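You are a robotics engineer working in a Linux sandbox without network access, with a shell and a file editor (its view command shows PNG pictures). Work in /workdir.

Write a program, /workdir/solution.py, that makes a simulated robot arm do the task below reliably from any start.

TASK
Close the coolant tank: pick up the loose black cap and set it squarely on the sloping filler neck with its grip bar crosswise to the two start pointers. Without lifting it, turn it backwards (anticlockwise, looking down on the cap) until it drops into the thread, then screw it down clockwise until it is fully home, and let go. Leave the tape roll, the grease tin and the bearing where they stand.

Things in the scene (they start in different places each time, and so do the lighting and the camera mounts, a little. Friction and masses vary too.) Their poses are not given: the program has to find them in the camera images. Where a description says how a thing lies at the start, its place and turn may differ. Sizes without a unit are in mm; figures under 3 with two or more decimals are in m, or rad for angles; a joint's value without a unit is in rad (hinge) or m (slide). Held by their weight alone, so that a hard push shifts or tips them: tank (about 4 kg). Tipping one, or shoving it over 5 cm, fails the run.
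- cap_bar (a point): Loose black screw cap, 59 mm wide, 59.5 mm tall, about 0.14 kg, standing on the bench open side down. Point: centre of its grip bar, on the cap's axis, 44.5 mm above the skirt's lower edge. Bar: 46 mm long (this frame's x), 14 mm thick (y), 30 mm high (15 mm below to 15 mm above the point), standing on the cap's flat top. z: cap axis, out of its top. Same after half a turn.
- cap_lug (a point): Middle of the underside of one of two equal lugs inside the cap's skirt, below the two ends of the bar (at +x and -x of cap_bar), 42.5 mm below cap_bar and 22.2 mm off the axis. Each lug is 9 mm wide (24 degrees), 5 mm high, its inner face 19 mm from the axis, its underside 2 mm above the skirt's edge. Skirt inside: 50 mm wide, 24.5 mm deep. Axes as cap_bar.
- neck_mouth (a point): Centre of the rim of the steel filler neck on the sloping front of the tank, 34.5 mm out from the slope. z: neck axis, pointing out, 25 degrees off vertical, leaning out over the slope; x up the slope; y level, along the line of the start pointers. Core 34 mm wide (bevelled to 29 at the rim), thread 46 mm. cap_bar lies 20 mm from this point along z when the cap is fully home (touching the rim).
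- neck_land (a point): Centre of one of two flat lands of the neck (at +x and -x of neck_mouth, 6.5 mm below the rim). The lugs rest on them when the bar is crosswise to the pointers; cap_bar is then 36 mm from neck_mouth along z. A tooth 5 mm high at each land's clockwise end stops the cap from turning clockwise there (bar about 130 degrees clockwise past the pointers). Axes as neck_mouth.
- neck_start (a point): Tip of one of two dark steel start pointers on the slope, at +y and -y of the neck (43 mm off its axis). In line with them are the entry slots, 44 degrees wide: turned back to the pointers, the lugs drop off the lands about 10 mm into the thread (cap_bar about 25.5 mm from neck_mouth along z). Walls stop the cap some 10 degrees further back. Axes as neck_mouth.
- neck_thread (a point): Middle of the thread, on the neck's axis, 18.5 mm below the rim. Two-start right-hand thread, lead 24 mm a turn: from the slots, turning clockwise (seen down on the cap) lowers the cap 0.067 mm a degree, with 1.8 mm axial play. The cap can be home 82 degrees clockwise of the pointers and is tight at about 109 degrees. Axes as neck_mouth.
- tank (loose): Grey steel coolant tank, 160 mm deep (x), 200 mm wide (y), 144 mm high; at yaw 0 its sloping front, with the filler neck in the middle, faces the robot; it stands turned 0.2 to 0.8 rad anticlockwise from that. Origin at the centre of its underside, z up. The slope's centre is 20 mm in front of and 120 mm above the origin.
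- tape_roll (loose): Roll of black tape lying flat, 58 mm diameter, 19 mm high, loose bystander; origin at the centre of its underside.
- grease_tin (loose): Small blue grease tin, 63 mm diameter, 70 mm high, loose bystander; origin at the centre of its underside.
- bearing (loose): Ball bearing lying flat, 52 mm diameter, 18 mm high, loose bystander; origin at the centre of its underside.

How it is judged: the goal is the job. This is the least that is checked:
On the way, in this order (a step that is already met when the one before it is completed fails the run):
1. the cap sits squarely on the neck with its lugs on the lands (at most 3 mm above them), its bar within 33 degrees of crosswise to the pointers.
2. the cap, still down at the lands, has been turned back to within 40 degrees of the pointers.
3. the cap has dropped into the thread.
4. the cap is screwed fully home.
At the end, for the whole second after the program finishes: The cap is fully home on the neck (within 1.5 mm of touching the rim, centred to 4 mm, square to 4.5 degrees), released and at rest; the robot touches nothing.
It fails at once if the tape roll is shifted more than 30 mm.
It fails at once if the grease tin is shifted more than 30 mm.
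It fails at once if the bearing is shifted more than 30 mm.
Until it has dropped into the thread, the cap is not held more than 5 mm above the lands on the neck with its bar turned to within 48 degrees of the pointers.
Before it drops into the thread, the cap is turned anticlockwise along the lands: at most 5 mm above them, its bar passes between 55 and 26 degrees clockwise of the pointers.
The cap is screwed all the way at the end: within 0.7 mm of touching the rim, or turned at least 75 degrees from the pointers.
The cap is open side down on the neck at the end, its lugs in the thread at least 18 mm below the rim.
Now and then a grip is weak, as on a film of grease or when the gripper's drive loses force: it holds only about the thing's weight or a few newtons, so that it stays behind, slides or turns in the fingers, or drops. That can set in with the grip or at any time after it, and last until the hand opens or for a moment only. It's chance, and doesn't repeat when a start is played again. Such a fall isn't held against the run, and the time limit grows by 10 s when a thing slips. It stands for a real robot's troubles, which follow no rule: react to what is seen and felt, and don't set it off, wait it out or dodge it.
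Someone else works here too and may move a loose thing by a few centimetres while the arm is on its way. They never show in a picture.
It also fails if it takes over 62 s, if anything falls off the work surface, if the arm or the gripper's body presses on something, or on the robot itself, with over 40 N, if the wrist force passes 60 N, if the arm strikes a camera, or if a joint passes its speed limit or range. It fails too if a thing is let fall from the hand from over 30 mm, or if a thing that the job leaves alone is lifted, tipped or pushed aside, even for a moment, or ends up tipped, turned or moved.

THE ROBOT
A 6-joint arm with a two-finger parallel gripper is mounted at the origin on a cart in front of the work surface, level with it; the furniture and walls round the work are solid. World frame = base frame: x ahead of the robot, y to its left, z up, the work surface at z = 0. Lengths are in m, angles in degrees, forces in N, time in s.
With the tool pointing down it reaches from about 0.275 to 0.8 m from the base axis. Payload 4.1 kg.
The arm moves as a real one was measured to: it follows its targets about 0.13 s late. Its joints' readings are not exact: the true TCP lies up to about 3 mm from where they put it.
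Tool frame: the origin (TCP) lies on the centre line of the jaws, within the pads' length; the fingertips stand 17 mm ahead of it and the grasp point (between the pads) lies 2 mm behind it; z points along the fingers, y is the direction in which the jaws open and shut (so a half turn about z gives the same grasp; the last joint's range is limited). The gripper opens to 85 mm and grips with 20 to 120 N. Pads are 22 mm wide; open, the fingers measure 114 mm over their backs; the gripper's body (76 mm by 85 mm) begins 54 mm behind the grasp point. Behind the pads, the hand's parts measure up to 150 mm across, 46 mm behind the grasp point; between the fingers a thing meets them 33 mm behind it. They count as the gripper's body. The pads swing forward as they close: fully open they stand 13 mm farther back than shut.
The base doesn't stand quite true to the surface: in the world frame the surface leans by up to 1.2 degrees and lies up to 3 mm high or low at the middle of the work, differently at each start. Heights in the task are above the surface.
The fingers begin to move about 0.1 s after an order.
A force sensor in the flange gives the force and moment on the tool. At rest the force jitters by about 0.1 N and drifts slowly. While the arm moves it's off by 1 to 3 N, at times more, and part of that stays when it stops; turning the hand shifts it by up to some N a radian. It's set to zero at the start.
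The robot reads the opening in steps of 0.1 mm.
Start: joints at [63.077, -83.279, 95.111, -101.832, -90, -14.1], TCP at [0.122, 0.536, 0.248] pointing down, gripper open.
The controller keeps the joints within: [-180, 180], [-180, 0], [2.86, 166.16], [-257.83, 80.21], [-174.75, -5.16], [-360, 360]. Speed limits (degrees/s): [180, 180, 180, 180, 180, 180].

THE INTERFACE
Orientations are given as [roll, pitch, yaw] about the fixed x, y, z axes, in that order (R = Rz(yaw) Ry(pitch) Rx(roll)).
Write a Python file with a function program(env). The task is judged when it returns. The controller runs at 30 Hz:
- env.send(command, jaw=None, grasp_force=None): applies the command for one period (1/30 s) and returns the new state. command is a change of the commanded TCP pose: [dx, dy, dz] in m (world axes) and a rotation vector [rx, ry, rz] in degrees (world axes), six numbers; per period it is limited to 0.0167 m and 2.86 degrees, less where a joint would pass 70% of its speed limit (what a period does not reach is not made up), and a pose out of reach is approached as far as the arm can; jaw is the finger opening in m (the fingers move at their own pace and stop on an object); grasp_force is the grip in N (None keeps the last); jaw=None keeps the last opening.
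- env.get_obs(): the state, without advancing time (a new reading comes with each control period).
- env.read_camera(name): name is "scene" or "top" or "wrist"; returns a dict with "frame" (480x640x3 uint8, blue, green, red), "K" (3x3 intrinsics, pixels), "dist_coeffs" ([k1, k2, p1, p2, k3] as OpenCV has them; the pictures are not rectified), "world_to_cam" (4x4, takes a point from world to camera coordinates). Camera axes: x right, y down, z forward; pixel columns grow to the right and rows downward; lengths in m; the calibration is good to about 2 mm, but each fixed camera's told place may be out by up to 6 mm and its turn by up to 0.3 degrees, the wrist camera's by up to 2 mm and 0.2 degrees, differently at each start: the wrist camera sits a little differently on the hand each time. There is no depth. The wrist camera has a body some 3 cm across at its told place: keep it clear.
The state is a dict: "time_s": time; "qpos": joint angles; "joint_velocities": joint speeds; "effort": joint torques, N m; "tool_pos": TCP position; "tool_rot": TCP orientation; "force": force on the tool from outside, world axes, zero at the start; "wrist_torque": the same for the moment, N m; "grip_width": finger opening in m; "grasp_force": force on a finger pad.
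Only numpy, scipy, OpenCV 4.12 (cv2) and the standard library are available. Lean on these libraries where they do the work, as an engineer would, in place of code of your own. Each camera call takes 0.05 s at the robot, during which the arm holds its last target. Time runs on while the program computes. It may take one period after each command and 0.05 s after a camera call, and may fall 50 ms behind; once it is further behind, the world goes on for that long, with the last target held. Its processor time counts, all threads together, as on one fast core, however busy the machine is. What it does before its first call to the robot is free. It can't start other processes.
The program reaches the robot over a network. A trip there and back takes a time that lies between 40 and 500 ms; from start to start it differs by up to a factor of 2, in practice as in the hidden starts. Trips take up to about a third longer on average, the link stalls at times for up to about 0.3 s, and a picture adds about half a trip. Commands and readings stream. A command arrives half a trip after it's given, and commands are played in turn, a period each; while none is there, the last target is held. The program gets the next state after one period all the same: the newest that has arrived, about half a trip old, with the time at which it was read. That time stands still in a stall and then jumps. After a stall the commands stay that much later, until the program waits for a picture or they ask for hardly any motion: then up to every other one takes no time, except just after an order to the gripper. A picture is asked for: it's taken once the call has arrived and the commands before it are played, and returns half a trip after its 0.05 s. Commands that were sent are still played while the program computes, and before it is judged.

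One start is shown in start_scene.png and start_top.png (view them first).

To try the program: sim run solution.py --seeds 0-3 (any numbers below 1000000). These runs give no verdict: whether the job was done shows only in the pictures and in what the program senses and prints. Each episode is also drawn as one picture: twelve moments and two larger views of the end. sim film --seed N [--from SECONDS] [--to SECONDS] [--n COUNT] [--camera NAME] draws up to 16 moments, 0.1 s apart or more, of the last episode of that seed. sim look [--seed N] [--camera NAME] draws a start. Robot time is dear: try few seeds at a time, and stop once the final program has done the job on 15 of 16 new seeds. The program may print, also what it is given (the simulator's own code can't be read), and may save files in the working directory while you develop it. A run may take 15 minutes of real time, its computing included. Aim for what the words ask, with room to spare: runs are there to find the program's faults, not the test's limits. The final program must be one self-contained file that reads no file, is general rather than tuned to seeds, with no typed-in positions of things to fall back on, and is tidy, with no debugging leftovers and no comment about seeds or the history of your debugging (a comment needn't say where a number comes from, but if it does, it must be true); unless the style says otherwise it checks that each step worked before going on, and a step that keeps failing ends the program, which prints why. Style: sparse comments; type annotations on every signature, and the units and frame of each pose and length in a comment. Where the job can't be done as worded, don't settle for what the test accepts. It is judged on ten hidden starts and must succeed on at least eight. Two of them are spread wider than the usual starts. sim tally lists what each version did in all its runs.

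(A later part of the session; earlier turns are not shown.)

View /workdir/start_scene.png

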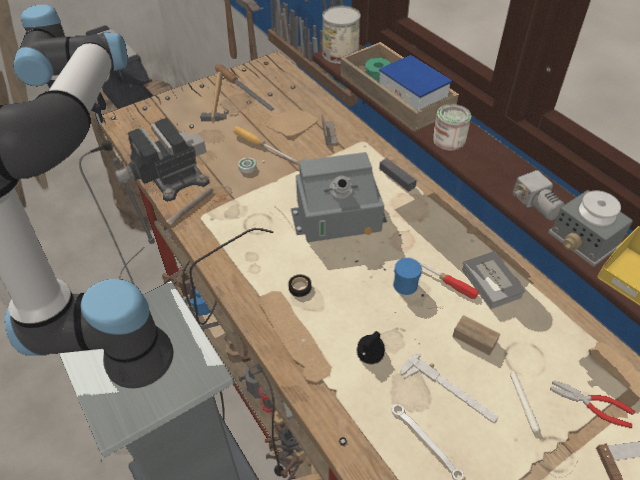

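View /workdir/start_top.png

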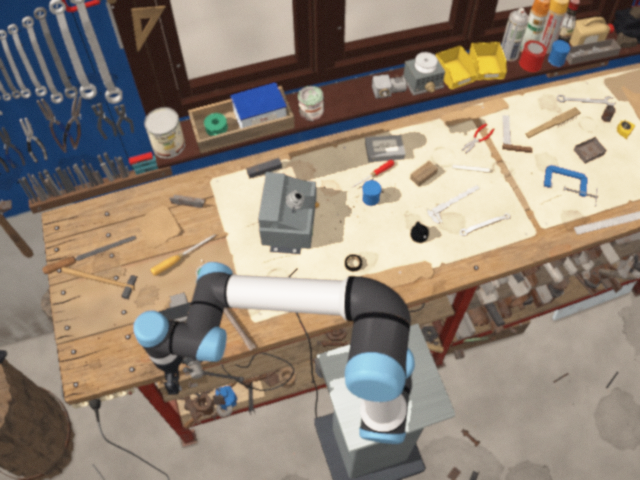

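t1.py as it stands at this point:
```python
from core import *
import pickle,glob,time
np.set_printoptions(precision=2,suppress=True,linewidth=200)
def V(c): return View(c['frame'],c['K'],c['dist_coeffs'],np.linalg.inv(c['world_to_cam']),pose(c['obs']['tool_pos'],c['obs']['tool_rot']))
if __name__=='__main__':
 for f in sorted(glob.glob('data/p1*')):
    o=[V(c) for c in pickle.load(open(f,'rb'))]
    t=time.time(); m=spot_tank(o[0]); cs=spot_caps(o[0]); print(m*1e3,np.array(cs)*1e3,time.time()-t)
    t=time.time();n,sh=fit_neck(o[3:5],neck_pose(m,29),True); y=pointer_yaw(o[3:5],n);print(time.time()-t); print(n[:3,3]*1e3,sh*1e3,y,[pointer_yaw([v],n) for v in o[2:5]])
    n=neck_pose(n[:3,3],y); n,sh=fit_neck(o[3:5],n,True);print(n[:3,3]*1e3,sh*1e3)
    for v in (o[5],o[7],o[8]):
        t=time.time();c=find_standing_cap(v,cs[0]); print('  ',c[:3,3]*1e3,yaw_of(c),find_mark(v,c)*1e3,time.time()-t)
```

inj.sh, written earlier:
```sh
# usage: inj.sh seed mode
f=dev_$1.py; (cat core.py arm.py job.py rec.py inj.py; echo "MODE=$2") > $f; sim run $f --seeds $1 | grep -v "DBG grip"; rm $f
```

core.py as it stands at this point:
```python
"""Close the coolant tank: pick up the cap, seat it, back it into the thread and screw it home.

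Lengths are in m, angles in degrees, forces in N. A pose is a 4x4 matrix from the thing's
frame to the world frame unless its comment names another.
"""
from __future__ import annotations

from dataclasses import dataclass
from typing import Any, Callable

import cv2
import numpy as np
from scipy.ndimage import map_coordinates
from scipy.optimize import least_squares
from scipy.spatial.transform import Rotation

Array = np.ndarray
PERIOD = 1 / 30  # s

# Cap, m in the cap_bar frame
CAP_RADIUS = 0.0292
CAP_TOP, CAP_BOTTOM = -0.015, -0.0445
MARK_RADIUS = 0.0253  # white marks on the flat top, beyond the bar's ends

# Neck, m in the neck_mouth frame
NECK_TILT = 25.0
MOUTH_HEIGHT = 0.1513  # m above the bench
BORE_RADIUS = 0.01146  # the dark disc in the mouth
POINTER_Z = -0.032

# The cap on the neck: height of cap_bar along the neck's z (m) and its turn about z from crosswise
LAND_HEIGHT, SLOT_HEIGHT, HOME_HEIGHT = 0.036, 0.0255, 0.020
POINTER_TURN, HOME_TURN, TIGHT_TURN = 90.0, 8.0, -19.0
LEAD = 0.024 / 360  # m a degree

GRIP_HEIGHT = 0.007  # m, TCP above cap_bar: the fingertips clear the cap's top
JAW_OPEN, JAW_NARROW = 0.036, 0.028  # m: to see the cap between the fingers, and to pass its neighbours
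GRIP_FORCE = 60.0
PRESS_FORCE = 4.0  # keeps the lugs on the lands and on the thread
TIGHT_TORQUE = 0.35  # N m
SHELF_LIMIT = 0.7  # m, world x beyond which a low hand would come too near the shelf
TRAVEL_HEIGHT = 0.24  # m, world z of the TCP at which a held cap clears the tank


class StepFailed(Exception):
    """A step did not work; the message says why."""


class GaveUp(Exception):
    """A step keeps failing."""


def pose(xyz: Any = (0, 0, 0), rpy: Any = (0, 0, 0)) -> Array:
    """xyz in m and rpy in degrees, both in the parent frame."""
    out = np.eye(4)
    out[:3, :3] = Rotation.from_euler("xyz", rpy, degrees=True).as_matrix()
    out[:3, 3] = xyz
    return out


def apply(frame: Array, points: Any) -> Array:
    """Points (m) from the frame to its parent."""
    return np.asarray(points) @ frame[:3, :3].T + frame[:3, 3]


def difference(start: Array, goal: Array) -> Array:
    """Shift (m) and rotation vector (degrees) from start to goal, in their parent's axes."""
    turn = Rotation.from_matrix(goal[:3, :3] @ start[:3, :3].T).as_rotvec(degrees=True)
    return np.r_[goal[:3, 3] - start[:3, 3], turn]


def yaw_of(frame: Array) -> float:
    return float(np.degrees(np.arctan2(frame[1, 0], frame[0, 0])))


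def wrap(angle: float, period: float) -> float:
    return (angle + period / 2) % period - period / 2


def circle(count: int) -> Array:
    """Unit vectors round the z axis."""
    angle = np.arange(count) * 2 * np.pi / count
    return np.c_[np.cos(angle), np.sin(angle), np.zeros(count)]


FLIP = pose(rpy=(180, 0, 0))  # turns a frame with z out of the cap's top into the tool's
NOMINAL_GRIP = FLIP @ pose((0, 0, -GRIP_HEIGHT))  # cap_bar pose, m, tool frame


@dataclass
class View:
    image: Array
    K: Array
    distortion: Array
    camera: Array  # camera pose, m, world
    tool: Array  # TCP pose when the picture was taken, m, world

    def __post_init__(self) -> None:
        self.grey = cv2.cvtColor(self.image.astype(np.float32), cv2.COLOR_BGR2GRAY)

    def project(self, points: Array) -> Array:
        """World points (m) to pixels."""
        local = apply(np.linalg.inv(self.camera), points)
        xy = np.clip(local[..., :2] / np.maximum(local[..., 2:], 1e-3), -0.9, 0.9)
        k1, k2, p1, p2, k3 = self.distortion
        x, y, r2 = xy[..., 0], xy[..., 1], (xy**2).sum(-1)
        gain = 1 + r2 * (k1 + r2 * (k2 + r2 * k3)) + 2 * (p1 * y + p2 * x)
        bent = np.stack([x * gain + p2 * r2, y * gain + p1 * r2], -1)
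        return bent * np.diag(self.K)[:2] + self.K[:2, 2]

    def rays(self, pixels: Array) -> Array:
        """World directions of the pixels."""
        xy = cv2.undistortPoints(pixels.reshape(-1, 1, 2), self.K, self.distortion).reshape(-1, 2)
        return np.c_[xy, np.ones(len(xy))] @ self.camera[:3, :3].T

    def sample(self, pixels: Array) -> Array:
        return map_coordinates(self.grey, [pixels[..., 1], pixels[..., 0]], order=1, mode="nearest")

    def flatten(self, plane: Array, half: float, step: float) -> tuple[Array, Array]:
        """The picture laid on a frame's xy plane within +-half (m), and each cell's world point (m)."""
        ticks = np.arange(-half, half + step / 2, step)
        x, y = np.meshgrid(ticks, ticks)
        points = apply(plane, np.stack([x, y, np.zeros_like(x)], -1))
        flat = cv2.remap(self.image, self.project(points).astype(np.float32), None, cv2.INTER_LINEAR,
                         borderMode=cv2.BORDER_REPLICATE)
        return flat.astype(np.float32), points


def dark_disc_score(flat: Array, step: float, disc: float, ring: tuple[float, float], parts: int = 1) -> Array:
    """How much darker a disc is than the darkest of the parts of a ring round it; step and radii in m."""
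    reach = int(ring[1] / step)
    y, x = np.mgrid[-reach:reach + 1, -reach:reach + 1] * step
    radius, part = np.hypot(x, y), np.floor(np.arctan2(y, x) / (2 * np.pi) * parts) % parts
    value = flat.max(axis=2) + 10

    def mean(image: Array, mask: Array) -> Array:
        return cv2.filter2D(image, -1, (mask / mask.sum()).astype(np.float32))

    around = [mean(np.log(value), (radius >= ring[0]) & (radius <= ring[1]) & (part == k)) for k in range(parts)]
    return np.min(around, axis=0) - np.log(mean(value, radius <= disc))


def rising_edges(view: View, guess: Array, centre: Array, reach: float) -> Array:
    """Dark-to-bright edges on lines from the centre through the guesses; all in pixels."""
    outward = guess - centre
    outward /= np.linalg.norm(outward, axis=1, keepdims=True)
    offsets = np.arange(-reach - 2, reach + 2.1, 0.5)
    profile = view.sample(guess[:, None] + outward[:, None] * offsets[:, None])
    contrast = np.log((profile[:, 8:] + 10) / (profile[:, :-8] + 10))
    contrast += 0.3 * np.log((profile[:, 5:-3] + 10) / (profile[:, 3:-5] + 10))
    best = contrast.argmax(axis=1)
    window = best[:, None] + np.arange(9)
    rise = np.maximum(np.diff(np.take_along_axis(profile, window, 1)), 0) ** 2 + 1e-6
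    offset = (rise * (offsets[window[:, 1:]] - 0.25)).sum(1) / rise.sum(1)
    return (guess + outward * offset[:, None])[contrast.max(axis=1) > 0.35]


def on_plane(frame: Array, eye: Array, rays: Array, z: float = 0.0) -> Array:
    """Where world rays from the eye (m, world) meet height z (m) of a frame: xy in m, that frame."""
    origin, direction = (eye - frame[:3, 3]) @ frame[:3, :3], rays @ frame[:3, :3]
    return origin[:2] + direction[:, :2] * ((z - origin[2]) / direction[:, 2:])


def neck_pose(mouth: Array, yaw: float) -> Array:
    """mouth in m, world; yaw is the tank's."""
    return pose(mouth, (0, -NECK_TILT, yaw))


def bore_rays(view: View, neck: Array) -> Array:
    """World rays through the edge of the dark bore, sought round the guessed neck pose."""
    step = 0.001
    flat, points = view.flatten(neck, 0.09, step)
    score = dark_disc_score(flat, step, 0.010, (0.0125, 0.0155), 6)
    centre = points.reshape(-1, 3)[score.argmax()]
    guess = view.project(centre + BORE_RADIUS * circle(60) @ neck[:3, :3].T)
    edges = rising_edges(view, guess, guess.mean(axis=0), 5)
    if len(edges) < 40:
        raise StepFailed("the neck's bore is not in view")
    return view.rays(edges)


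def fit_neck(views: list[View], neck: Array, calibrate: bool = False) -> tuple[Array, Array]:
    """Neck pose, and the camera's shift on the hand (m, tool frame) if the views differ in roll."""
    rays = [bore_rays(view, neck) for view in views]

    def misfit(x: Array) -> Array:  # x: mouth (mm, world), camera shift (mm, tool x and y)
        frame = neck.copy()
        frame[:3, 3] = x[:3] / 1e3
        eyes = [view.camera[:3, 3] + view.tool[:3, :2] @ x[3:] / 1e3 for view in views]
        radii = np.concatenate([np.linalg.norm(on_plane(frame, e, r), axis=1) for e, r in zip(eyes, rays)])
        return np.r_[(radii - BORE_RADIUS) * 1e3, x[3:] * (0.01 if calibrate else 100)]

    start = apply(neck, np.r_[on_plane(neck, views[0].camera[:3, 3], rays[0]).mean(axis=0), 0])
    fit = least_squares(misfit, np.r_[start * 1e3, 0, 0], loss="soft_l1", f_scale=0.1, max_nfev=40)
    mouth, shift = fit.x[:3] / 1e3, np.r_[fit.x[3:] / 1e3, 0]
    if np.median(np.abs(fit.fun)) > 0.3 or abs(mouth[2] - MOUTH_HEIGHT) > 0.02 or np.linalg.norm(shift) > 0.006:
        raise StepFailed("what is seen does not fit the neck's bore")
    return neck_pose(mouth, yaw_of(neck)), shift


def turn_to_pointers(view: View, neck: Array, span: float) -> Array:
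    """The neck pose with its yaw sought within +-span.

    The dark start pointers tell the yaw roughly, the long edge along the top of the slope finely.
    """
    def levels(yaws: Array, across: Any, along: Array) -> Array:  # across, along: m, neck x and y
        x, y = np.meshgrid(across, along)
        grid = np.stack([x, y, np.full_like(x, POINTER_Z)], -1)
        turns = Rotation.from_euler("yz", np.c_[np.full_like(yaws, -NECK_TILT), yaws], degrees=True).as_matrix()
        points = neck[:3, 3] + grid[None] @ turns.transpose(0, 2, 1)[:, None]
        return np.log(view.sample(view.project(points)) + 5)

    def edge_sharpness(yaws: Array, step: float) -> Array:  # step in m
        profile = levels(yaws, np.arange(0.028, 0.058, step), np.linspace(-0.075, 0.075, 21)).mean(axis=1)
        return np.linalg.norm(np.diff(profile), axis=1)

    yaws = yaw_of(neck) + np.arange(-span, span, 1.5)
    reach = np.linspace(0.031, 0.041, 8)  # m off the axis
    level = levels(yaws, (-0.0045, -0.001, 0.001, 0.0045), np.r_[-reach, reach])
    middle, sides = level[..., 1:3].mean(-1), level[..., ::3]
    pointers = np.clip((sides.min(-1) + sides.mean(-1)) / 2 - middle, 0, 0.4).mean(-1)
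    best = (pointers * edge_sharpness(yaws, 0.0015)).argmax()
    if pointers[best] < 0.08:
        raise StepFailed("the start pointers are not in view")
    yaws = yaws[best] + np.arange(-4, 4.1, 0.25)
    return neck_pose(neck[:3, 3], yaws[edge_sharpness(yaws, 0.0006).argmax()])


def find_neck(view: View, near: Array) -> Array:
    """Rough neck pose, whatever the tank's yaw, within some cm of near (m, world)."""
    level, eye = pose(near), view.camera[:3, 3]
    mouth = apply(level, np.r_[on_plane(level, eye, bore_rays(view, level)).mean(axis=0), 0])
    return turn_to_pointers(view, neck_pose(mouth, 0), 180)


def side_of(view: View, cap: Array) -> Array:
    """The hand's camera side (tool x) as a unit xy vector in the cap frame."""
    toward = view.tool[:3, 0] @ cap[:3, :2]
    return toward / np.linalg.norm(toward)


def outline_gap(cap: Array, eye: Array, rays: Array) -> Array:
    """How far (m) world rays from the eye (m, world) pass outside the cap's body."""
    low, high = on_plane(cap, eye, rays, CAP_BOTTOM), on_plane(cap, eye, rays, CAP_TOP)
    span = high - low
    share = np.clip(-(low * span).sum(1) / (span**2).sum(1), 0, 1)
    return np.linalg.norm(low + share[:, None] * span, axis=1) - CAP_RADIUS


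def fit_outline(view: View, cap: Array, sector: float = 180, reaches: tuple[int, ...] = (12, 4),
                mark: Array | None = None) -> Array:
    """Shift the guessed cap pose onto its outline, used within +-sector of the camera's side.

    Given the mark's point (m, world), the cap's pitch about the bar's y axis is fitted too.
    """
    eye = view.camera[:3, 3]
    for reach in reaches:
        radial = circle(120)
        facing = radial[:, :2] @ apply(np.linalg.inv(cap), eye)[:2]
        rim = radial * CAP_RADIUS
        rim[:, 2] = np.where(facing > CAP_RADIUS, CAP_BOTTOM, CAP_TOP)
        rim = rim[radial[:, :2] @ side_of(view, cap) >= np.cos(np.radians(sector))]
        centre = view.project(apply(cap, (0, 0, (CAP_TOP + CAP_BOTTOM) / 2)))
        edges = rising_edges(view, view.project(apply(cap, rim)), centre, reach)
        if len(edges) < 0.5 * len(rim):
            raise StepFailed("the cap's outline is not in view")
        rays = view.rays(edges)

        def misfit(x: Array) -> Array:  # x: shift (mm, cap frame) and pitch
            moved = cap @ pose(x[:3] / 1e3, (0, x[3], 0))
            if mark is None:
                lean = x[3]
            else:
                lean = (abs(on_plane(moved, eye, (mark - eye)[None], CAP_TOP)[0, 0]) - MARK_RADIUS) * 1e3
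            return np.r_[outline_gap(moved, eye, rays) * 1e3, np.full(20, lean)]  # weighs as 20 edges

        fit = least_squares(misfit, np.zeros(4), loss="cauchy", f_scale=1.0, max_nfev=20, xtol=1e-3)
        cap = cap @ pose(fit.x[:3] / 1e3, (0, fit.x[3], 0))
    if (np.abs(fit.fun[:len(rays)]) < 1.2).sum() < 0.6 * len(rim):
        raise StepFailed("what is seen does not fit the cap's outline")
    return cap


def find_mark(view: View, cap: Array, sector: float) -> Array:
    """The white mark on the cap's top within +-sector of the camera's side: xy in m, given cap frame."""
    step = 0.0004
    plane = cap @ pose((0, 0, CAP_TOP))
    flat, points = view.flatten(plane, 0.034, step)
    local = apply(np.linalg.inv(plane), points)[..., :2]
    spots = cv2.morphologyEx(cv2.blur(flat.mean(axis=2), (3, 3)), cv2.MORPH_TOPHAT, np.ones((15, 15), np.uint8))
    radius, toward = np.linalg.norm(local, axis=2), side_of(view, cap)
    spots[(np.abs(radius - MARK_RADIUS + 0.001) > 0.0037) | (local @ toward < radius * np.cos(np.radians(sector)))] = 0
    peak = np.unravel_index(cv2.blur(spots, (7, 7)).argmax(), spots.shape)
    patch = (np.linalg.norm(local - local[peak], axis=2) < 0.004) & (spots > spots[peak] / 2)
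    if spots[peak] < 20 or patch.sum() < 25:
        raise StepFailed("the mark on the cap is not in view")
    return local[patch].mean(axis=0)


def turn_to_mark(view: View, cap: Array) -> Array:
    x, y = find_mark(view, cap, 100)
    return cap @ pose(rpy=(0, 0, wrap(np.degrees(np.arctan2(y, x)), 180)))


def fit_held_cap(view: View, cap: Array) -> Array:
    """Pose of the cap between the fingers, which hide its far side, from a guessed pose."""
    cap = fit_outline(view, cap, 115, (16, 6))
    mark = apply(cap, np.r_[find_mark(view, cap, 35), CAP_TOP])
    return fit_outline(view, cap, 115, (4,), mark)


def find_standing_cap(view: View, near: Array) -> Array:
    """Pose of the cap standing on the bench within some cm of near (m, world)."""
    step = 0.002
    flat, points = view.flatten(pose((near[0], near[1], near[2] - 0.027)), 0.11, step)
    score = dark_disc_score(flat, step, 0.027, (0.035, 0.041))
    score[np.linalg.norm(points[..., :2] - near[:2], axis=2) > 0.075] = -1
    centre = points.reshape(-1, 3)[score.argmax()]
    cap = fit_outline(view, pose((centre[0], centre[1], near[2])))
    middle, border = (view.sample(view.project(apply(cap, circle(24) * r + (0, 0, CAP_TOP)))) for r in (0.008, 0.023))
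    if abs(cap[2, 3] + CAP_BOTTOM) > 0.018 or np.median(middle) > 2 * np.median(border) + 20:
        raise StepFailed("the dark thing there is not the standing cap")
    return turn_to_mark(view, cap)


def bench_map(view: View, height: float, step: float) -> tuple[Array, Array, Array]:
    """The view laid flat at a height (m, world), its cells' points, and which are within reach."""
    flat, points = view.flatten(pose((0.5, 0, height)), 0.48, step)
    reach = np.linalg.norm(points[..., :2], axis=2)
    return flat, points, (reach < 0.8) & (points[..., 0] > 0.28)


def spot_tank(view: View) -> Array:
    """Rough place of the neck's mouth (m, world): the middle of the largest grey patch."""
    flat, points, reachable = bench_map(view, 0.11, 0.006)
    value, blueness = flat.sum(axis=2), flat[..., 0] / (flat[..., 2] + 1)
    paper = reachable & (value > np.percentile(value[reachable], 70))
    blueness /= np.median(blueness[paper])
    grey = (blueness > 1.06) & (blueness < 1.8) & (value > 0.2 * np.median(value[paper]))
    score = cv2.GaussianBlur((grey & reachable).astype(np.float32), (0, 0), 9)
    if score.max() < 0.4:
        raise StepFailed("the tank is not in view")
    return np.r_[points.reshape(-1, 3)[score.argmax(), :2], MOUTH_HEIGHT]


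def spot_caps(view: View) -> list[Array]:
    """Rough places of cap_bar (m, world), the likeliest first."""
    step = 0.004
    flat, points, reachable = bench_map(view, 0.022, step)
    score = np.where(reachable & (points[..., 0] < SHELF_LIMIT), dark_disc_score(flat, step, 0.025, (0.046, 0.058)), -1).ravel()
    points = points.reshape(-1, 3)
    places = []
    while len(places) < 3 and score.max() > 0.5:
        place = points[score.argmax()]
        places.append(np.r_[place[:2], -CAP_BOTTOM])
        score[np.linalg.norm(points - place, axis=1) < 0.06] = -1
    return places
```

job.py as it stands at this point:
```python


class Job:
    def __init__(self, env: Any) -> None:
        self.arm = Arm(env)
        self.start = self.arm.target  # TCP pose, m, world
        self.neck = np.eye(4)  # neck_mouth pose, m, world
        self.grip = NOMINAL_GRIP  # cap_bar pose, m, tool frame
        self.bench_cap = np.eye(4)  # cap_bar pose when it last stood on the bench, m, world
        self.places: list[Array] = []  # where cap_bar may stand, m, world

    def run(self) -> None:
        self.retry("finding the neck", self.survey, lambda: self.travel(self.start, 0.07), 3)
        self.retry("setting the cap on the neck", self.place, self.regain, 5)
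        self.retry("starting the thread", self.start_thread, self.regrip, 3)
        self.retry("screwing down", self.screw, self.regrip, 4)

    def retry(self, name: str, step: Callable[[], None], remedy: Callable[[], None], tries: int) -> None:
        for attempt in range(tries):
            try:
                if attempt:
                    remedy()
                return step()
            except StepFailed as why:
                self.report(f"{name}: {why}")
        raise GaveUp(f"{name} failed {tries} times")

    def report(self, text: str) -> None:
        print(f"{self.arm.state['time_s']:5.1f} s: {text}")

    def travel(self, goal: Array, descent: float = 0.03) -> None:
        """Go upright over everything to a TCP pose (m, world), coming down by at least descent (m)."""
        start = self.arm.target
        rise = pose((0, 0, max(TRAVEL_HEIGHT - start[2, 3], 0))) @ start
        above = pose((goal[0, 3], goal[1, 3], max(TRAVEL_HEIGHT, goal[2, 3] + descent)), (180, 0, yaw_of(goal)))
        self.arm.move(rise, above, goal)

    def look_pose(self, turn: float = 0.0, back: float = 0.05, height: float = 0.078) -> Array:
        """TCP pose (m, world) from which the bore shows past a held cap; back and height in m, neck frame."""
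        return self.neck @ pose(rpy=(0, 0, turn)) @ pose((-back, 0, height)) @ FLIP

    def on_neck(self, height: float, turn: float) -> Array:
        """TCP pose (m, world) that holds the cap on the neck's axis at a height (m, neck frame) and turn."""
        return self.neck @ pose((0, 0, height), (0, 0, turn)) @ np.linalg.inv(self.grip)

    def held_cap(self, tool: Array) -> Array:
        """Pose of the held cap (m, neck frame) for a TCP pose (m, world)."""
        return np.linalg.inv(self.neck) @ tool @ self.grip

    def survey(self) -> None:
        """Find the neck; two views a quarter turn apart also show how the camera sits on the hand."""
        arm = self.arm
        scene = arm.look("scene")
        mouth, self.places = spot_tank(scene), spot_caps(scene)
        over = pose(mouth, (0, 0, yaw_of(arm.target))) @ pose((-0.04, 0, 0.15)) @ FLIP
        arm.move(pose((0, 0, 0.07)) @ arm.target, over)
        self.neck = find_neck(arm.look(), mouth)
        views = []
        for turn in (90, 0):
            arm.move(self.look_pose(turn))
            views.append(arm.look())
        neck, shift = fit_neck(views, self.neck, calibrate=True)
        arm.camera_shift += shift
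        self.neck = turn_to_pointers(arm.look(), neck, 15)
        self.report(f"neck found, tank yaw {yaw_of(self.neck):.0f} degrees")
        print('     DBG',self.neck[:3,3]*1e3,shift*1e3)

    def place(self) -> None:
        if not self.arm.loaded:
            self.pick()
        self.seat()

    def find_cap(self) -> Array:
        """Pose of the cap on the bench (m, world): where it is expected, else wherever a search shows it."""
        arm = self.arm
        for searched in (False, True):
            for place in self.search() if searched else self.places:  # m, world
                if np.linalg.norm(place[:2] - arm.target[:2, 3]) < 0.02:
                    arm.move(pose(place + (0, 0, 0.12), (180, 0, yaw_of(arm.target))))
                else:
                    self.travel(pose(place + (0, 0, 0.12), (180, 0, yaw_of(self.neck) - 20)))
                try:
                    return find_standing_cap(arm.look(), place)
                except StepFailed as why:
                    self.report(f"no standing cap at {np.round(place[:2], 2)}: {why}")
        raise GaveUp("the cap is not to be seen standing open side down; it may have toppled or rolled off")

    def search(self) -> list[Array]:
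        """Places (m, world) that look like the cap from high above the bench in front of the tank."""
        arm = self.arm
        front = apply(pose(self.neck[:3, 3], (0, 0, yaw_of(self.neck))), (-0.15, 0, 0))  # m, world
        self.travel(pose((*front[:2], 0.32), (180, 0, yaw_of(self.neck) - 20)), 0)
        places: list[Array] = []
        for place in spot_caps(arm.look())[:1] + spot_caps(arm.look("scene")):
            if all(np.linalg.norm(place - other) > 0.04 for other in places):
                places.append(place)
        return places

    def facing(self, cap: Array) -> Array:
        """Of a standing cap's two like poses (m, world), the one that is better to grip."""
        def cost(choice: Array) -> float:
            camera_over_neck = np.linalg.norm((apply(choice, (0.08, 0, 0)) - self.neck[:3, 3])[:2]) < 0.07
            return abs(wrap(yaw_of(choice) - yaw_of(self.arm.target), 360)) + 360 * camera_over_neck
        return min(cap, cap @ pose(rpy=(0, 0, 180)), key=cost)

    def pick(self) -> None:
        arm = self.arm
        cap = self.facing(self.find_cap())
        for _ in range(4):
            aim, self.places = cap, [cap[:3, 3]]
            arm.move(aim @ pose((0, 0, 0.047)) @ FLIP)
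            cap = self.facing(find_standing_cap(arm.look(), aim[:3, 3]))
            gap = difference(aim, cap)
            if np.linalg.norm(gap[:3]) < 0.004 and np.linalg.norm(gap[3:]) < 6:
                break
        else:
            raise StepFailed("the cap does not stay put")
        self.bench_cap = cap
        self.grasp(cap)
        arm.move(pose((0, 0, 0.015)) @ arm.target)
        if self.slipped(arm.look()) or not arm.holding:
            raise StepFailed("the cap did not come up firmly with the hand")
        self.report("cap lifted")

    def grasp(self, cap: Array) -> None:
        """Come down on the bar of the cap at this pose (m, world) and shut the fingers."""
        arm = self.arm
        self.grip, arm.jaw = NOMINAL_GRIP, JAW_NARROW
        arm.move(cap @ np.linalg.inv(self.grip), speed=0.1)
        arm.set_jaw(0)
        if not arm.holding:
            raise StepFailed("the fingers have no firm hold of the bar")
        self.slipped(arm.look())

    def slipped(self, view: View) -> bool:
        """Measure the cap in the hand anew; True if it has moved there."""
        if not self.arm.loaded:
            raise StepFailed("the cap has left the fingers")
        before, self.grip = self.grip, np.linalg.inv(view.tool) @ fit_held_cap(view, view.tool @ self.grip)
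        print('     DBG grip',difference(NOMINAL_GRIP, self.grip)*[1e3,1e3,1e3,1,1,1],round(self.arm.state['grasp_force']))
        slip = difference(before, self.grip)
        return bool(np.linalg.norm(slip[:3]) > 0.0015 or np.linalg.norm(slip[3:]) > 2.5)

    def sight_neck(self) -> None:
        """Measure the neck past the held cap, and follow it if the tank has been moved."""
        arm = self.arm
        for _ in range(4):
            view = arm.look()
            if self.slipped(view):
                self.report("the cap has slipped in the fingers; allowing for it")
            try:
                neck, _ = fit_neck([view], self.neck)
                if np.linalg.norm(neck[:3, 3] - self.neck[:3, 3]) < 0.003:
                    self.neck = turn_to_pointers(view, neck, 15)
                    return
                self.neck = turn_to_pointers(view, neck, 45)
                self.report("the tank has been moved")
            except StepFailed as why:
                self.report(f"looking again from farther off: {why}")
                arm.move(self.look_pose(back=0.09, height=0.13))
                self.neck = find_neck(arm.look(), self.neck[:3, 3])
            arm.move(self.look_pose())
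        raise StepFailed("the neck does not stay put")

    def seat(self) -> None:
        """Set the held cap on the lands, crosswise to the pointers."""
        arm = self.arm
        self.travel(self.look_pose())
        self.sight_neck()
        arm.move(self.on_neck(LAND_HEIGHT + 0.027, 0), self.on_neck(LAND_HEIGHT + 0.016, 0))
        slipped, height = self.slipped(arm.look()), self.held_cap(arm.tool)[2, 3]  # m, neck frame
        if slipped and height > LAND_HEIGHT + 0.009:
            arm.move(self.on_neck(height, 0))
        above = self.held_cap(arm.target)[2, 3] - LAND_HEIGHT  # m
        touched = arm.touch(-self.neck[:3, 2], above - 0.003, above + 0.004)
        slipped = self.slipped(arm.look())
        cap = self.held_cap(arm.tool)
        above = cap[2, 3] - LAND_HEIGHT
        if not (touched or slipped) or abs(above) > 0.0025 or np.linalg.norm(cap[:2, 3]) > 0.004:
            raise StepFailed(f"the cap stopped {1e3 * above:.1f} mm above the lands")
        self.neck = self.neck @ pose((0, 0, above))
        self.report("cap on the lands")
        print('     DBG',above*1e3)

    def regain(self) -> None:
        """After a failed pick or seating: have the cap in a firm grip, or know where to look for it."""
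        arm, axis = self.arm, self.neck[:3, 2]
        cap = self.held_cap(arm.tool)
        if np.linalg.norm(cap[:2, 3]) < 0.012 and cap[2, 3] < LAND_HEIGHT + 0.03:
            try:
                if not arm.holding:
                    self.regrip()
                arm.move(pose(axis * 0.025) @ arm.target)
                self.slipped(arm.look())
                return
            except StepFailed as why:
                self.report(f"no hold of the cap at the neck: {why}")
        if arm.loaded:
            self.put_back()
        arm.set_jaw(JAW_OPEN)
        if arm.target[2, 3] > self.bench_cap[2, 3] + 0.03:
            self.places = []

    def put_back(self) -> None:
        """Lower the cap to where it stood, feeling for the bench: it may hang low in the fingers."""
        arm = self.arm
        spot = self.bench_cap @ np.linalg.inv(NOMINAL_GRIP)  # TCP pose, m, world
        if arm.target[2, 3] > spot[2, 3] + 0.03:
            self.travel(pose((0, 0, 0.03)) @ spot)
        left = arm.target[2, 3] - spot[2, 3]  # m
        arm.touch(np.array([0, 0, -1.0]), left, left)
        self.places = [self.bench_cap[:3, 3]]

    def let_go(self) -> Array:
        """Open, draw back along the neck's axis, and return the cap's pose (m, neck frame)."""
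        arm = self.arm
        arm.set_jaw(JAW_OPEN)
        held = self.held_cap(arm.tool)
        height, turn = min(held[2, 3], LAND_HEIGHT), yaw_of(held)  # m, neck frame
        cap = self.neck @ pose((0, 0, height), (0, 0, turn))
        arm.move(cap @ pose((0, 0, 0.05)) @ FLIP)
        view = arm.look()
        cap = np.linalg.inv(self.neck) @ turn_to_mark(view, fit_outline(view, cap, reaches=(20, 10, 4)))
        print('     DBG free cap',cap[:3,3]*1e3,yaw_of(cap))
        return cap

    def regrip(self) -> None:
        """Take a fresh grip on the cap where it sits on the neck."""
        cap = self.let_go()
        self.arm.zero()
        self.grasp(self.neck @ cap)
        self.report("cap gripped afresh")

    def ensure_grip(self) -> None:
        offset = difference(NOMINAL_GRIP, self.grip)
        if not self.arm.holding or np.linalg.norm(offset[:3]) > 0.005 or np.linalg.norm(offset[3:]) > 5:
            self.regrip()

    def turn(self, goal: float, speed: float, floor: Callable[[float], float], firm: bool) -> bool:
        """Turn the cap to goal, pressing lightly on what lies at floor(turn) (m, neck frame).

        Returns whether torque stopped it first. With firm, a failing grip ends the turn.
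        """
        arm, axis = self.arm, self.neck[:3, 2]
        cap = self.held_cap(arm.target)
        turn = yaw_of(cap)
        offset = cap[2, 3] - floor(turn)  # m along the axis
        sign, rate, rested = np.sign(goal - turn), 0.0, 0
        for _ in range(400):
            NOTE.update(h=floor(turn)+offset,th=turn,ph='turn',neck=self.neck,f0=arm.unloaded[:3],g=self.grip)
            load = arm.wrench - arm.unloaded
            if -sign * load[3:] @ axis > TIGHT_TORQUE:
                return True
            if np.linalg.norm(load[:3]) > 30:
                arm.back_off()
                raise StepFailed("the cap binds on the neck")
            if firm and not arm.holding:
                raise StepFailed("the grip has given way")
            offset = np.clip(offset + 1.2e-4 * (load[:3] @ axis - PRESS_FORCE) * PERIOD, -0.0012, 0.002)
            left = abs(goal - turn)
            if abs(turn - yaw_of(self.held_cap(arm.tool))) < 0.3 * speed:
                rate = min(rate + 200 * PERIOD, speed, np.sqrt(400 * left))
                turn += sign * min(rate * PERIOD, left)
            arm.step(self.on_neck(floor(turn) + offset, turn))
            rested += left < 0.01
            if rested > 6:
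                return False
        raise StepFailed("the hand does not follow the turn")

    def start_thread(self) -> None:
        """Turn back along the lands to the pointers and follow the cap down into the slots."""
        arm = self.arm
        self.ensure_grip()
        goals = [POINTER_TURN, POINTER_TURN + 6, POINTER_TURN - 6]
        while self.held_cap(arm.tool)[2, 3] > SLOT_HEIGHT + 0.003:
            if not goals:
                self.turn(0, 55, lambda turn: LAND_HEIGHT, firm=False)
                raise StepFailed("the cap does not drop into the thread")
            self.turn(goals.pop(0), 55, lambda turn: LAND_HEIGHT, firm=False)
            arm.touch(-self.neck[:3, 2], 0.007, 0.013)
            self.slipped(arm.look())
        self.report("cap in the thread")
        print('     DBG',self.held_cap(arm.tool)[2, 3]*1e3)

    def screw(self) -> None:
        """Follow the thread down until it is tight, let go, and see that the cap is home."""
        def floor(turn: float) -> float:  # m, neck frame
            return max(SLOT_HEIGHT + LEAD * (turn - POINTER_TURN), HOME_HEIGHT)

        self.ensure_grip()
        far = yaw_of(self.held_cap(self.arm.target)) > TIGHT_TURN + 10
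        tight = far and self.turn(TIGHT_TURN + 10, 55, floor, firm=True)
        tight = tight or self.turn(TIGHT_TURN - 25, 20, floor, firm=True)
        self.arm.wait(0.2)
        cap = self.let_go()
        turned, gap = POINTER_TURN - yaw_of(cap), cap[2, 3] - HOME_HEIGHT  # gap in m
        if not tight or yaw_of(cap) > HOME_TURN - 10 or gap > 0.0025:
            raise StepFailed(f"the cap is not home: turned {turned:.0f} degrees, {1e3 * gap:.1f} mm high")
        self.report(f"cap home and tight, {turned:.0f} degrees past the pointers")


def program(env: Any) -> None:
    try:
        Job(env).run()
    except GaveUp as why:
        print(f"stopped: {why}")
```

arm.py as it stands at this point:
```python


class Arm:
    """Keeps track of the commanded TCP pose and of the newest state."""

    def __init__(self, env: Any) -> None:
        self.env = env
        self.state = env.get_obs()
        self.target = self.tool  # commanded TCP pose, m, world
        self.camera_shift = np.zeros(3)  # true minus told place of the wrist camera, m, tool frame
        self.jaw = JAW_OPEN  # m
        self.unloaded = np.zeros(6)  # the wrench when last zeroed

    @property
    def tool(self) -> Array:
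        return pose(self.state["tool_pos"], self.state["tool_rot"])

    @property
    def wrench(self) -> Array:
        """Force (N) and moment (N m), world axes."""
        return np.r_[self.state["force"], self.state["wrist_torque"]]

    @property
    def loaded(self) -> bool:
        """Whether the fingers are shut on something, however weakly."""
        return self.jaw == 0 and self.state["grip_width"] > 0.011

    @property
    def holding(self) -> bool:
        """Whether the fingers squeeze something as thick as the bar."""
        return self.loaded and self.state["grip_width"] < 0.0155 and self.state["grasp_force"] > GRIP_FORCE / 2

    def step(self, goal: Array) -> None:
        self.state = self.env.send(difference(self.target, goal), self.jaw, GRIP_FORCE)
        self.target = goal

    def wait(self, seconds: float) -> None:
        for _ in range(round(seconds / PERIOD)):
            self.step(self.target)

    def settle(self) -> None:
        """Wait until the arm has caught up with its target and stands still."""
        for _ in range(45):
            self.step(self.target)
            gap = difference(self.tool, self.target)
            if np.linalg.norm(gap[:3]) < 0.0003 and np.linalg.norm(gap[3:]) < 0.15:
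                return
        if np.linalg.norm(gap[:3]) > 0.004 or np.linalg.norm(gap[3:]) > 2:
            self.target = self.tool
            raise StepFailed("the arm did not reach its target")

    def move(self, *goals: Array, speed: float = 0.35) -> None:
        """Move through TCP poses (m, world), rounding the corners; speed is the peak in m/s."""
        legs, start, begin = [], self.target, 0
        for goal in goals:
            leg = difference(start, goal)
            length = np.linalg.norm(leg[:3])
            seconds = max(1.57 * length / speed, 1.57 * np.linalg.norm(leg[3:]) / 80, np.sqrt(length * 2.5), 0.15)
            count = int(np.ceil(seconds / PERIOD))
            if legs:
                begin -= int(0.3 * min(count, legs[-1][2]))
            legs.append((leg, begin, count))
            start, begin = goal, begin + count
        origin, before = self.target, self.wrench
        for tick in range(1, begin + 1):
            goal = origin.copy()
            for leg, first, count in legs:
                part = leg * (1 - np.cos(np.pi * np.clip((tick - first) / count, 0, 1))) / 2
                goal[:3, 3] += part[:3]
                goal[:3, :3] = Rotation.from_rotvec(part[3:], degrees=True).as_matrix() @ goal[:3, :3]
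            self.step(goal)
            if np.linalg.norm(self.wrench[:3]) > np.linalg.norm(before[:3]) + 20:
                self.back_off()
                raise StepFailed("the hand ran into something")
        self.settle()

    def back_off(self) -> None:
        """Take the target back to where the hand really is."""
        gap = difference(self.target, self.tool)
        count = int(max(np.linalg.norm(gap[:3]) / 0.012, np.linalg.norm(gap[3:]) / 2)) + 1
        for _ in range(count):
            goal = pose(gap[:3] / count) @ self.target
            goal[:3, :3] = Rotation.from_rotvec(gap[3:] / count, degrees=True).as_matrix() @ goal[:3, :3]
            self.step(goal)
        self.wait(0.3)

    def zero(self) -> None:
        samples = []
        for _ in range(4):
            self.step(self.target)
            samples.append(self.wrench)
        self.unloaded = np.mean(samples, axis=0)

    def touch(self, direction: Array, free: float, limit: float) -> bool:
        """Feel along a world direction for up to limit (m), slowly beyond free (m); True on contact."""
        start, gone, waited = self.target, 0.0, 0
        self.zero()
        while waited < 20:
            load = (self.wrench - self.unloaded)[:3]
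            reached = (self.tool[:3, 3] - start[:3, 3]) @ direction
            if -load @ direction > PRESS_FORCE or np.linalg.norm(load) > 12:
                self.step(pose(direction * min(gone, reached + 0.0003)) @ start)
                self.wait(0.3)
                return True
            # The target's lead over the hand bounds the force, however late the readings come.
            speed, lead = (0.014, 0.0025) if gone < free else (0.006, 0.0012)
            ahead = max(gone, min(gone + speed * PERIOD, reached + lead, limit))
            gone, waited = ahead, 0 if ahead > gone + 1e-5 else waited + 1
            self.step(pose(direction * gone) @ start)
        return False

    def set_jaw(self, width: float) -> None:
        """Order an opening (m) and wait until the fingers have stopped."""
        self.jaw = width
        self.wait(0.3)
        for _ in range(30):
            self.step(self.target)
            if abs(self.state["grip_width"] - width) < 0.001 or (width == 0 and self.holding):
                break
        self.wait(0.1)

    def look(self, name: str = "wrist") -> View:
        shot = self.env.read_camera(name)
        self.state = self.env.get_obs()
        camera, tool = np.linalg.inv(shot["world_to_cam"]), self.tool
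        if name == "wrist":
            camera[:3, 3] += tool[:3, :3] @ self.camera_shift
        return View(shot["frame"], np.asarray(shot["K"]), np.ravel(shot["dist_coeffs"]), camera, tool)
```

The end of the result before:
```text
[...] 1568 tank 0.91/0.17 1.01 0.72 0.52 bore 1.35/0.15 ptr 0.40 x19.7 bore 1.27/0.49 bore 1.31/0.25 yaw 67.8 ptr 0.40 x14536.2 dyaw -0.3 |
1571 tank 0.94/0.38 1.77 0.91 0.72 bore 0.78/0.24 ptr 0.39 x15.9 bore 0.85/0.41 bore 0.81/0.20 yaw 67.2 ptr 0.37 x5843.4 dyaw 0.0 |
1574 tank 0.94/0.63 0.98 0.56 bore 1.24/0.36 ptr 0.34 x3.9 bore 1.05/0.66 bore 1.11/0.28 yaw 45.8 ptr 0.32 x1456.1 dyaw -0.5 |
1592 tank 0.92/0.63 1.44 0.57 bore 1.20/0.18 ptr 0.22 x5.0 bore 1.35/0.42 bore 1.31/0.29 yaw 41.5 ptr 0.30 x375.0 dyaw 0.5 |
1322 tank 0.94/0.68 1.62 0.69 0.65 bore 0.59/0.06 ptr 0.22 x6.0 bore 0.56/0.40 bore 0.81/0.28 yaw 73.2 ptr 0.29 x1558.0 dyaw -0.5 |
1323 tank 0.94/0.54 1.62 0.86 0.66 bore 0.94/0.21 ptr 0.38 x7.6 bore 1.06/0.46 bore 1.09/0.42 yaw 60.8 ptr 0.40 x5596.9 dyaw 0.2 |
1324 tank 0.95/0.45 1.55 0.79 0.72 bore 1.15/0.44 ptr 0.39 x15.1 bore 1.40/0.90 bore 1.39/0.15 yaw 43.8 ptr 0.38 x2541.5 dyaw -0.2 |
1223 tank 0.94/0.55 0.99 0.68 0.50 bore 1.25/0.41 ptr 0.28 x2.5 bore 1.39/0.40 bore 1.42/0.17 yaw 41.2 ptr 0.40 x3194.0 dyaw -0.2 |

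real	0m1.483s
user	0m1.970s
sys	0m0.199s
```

```bash
cd /workdir; python3 - <<'E'
from t1 import *
rows=[]
for t,i in ((1532,1),(1324,2),(1322,2),(1531,2)):
    log,shots=pickle.load(open(f'data/r_{t}.pkl','rb')); v=[V(c) for c in shots]
    m=spot_tank(v[0]); n=pose(m) if i==1 else find_neck(v[1],m)
    flat,p=v[i].flatten(n,.09,.001); sc=dark_disc_score(flat,.001,.01,(.0125,.0155),6)
    fl,points,reachable=bench_map(v[0],.11,.006); value, b = fl.sum(axis=2), fl[..., 0] / (fl[..., 2] + 1)
    paper = reachable & (value > np.percentile(value[reachable], 70)); b/=np.median(b[paper]); g=(b>1.06)&(b<1.8)&(value>.2*np.median(value[paper]))&reachable
    R=lambda x:cv2.resize(np.clip(x,0,255).astype('u1'),(300,300))
    rows.append(np.hstack([R(flat),R(np.dstack([sc*200]*3)),R(fl),R(np.dstack([g*255]*3))]))
cv2.imwrite('m.png',np.vstack(rows))
E
```

View /workdir/m.png

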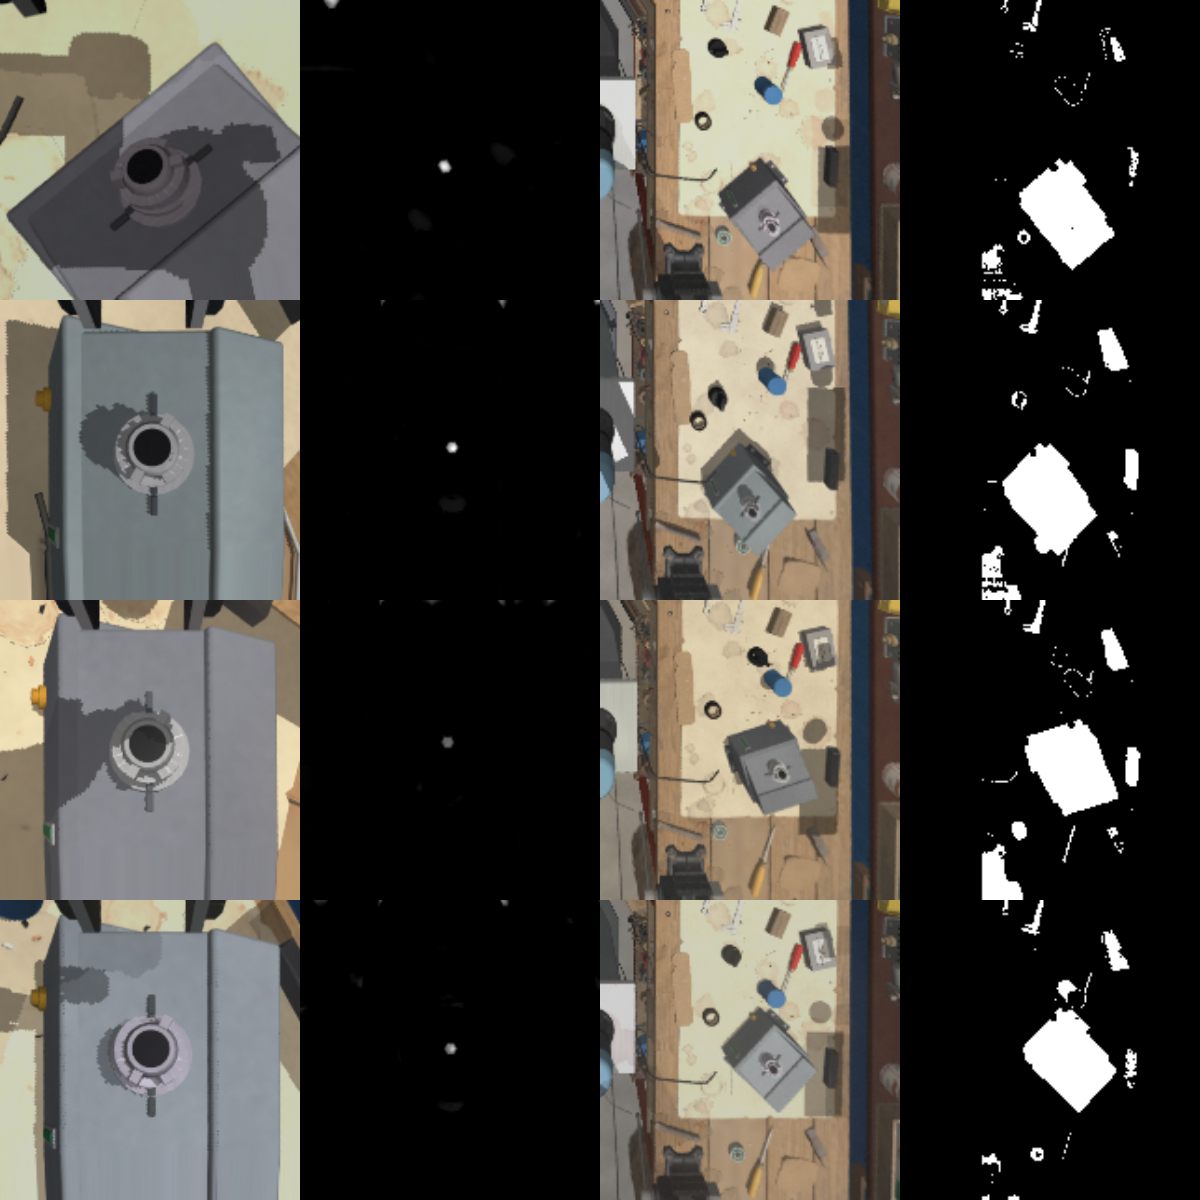

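```bash
cd /workdir; python3 - <<'E'
def edit(f,pairs):
    s=open(f).read()
    for a,b in pairs:
        assert a in s,a
        s=s.replace(a,b)
    open(f,'w').write(s)
edit('core.py',[
("(mask / mask.sum()).astype(np.float32))","(mask / mask.sum()).astype(np.float32), borderType=cv2.BORDER_REPLICATE)"),
("(0, 0), 9)","(0, 0), 9, borderType=cv2.BORDER_CONSTANT)"),
("(0.0125, 0.0155), 6)\n","(0.0125, 0.0155), 6) - 3 * np.linalg.norm(points - neck[:3, 3], axis=2)\n"),
("    step = 0.001\n","    step = 0.001  # m\n"),("    step = 0.0004\n","    step = 0.0004  # m\n"),("    step = 0.002\n","    step = 0.002  # m\n"),("    step = 0.004\n","    step = 0.004  # m\n"),
("CAP_RADIUS = 0.0292\n","CAP_RADIUS = 0.0292  # mean of the ribbed outline\n"),
("POINTER_Z = -0.032\n","POINTER_Z = -0.032  # top of the start pointers\n"),
('''sought round the guessed neck pose."""''','''sought round the guessed neck pose (m, world)."""'''),
('''"""Neck pose, and the camera's shift on the hand (m, tool frame) if the views differ in roll."""''','''"""Neck pose (m, world) and, from views that differ in roll, the camera's shift (m, tool frame)."""'''),
('''"""The neck pose with its yaw''','''"""The neck pose (m, world) with its yaw'''),
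("Shift the guessed cap pose onto its outline, used within +-sector of the camera's side.\n\n    Given","Shift the guessed cap pose (m, world) onto its outline, used within +-sector of the camera's side.\n\n    reaches: search distance of each round, pixels.\n    Given"),
('''def turn_to_mark(view: View, cap: Array) -> Array:
''','''def turn_to_mark(view: View, cap: Array) -> Array:
    """The cap pose (m, world) turned so that its bar points at the mark."""
'''),
('''"""Pose of the cap between the fingers''','''"""Pose (m, world) of the cap between the fingers'''),
('''"""Pose of the cap standing on''','''"""Pose (m, world) of the cap standing on'''),
])
edit('job.py',[
("lambda: self.travel(self.start, 0.07), 3)","self.clear_view, 3)"),
('''    def place(self)''','''    def clear_view(self) -> None:
        self.travel(self.start, 0.07)

    def place(self)'''),
("lambda turn: LAND_HEIGHT","land_floor"),
('''        def floor(turn: float) -> float:  # m, neck frame
            return max(SLOT_HEIGHT + LEAD * (turn - POINTER_TURN), HOME_HEIGHT)

''',''),
("55, floor, firm","55, thread_floor, firm"),("20, floor, firm","20, thread_floor, firm"),
('''class Job:
''','''def land_floor(turn: float) -> float:
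    """Height of cap_bar (m, neck frame) with the lugs on the lands, the same at any turn."""
    return LAND_HEIGHT


def thread_floor(turn: float) -> float:
    """Height of cap_bar (m, neck frame) with the lugs on the thread's lower flank, or the cap on the rim."""
    return max(SLOT_HEIGHT + LEAD * (turn - POINTER_TURN), HOME_HEIGHT)


class Job:
'''),
("start = self.arm.target\n        rise","start = self.arm.target  # start, rise, above: TCP poses, m, world\n        rise"),
('''0.04, 0, 0.15)) @ FLIP
''','''0.04, 0, 0.15)) @ FLIP  # TCP pose, m, world
'''),
("spot_tank(scene), spot_caps(scene)\n","spot_tank(scene), spot_caps(scene)  # m, world\n"),
("cap = self.facing(self.find_cap())\n","cap = self.facing(self.find_cap())  # m, world\n"),
("        cap = self.held_cap(arm.tool)\n","        cap = self.held_cap(arm.tool)  # m, neck frame\n"),
("        cap = self.held_cap(arm.target)\n","        cap = self.held_cap(arm.target)  # m, neck frame\n"),
("        cap = self.let_go()\n","        cap = self.let_go()  # m, neck frame\n"),
("cap = self.neck @ pose((0, 0, height), (0, 0, turn))\n","cap = self.neck @ pose((0, 0, height), (0, 0, turn))  # m, world\n"),
("offset = difference(NOMINAL_GRIP, self.grip)\n","offset = difference(NOMINAL_GRIP, self.grip)  # m and degrees, tool frame\n"),
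("slip = difference(before, self.grip)\n","slip = difference(before, self.grip)  # m and degrees, tool frame\n"),
("Turn the cap to goal, pressing","Turn the cap to goal at speed (degrees/s), pressing"),
("            if abs(turn - yaw_of(self.held_cap(arm.tool))) < 0.3 * speed:","            if abs(turn - yaw_of(self.held_cap(arm.tool))) < 0.3 * speed:  # wait for late readings"),
])
edit('arm.py',[
('''    def tool(self) -> Array:
''','''    def tool(self) -> Array:
        """TCP pose as read, m, world."""
'''),
('''    def step(self, goal: Array) -> None:
''','''    def step(self, goal: Array) -> None:
        """Command a nearby TCP pose (m, world) for one period."""
'''),
("if abs(self.state[\"grip_width\"] - width) < 0.001 or (width == 0 and self.holding):","if abs(self.state[\"grip_width\"] - width) < 0.001 or self.holding:"),
])
E
cat core.py arm.py job.py | grep -v -e "DBG" -e "NOTE.update" > solution.py; python3 -c "import solution"; awk 'length>120' solution.py; wc -l solution.py
python3 t5.py 15 | cut -c1-130
bash inj.sh 9 "('drop','seat',12,9)"; bash inj.sh 7 "('drop','sight_neck',30,25)"
```

```text
    score = np.where(reachable & (points[..., 0] < SHELF_LIMIT), dark_disc_score(flat, step, 0.025, (0.046, 0.058)), -1).ravel()
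799 solution.py
1531 tank 0.93/0.24 1.07 0.76 0.55 bore 1.02/0.04 ptr 0.40 x10.6 bore 0.96/0.02 bore 1.02/0.01 yaw 43.5 ptr 0.40 x4899.2 dyaw -0.2
1532 tank 0.93/0.22 1.65 0.94 0.69 bore 1.21/-0.00 ptr 0.34 x9.1 bore 1.09/0.02 bore 1.21/-0.00 yaw 50.2 ptr 0.40 x8959.7 dyaw -0.
1534 tank 0.93/0.30 1.11 0.89 0.54 bore 1.22/0.04 ptr 0.18 x3.7 bore 1.10/-0.01 bore 1.15/0.01 yaw 48.5 ptr 0.40 x15777.4 dyaw 0.0
1535 tank 0.93/0.34 1.03 0.67 0.54 bore 1.38/0.03 ptr 0.40 x15.0 bore 1.34/0.00 bore 1.41/0.01 yaw 53.5 ptr 0.40 x7628.1 dyaw -0.2
1568 tank 0.91/0.17 1.01 0.72 0.52 bore 1.34/0.02 ptr 0.40 x19.7 bore 1.27/0.02 bore 1.31/-0.00 yaw 67.8 ptr 0.40 x14536.2 dyaw -0
1571 tank 0.94/0.28 1.77 0.91 0.72 bore 0.74/-0.01 ptr 0.39 x15.9 bore 0.85/0.03 bore 0.81/0.00 yaw 67.2 ptr 0.37 x5843.4 dyaw 0.0
1574 tank 0.94/0.46 0.98 0.56 bore 1.19/-0.05 ptr 0.34 x3.9 bore 1.04/0.02 bore 1.10/-0.02 yaw 45.8 ptr 0.32 x1456.1 dyaw -0.5 |
1592 tank 0.92/0.46 1.44 0.57 bore 1.17/0.02 ptr 0.22 x5.0 bore 1.35/0.02 bore 1.30/0.03 yaw 41.5 ptr 0.30 x375.0 dyaw 0.5 |
seed 9: ran (54.33 s, 0.06 s of it while the program computed)
  peaks (forces smoothed over 0.04 s; joint_speed as a share of its limit): {'wrist_N': 20.27, 'joint_speed': 0.5}; upsets: ['cap was moved 22 mm at 9.6 s']
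  printed:
    REC 2042
      8.4 s: neck found, tank yaw 67 degrees
         DBG [571.74  84.08 148.4 ] [0.73 0.27 0.  ]
     14.1 s: setting the cap on the neck: the cap did not come up firmly with the hand
     20.6 s: setting the cap on the neck: the cap did not come up firmly with the hand
     27.8 s: cap lifted
    INJECT ('drop', 'seat', 12, 9) 28.15 [ 0.58 -0.15  0.08]
     30.1 s: setting the cap on the neck: the cap has left the fingers
     38.0 s: cap lifted
     44.2 s: cap on the lands
         DBG -0.9000014782425056
     48.4 s: cap in the thread
         DBG 25.65898644291508
         DBG free cap [-0.44 -0.12 19.37] -23.122912282970265
     52.9 s: cap home and tight, 113 degrees past the pointers
seed 9 drawn, picture: /workdir/pics/film_27_9.png
1 run
seed 7: ran (48.99 s, 0.05 s of it while the program computed)
  peaks (forces smoothed over 0.04 s; joint_speed as a share of its limit): {'wrist_N': 9.27, 'joint_speed': 0.59}
  printed:
    REC 2082
      7.8 s: neck found, tank yaw 48 degrees
         DBG [579.31 148.15 154.48] [1.23 1.73 0.  ]
     14.2 s: cap lifted
    INJECT ('drop', 'sight_neck', 30, 25) 18.0917 [0.56 0.13 0.21]
     21.4 s: setting the cap on the neck: the cap has left the fingers
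     22.8 s: no hold of the cap at the neck: what is seen does not fit the cap's outline
     30.3 s: cap lifted
     36.1 s: cap on the lands
         DBG 0.11565794564950826
         DBG free cap [-1.9  -0.06 35.77] 0.36756544205990394
     39.1 s: cap gripped afresh
     43.0 s: cap in the thread
         DBG 25.749307106432656
         DBG free cap [ 0.5  -0.78 20.08] -23.082767240884074
     47.6 s: cap home and tight, 113 degrees past the pointers
seed 7 drawn, picture: /workdir/pics/film_28_7.png
1 run
```

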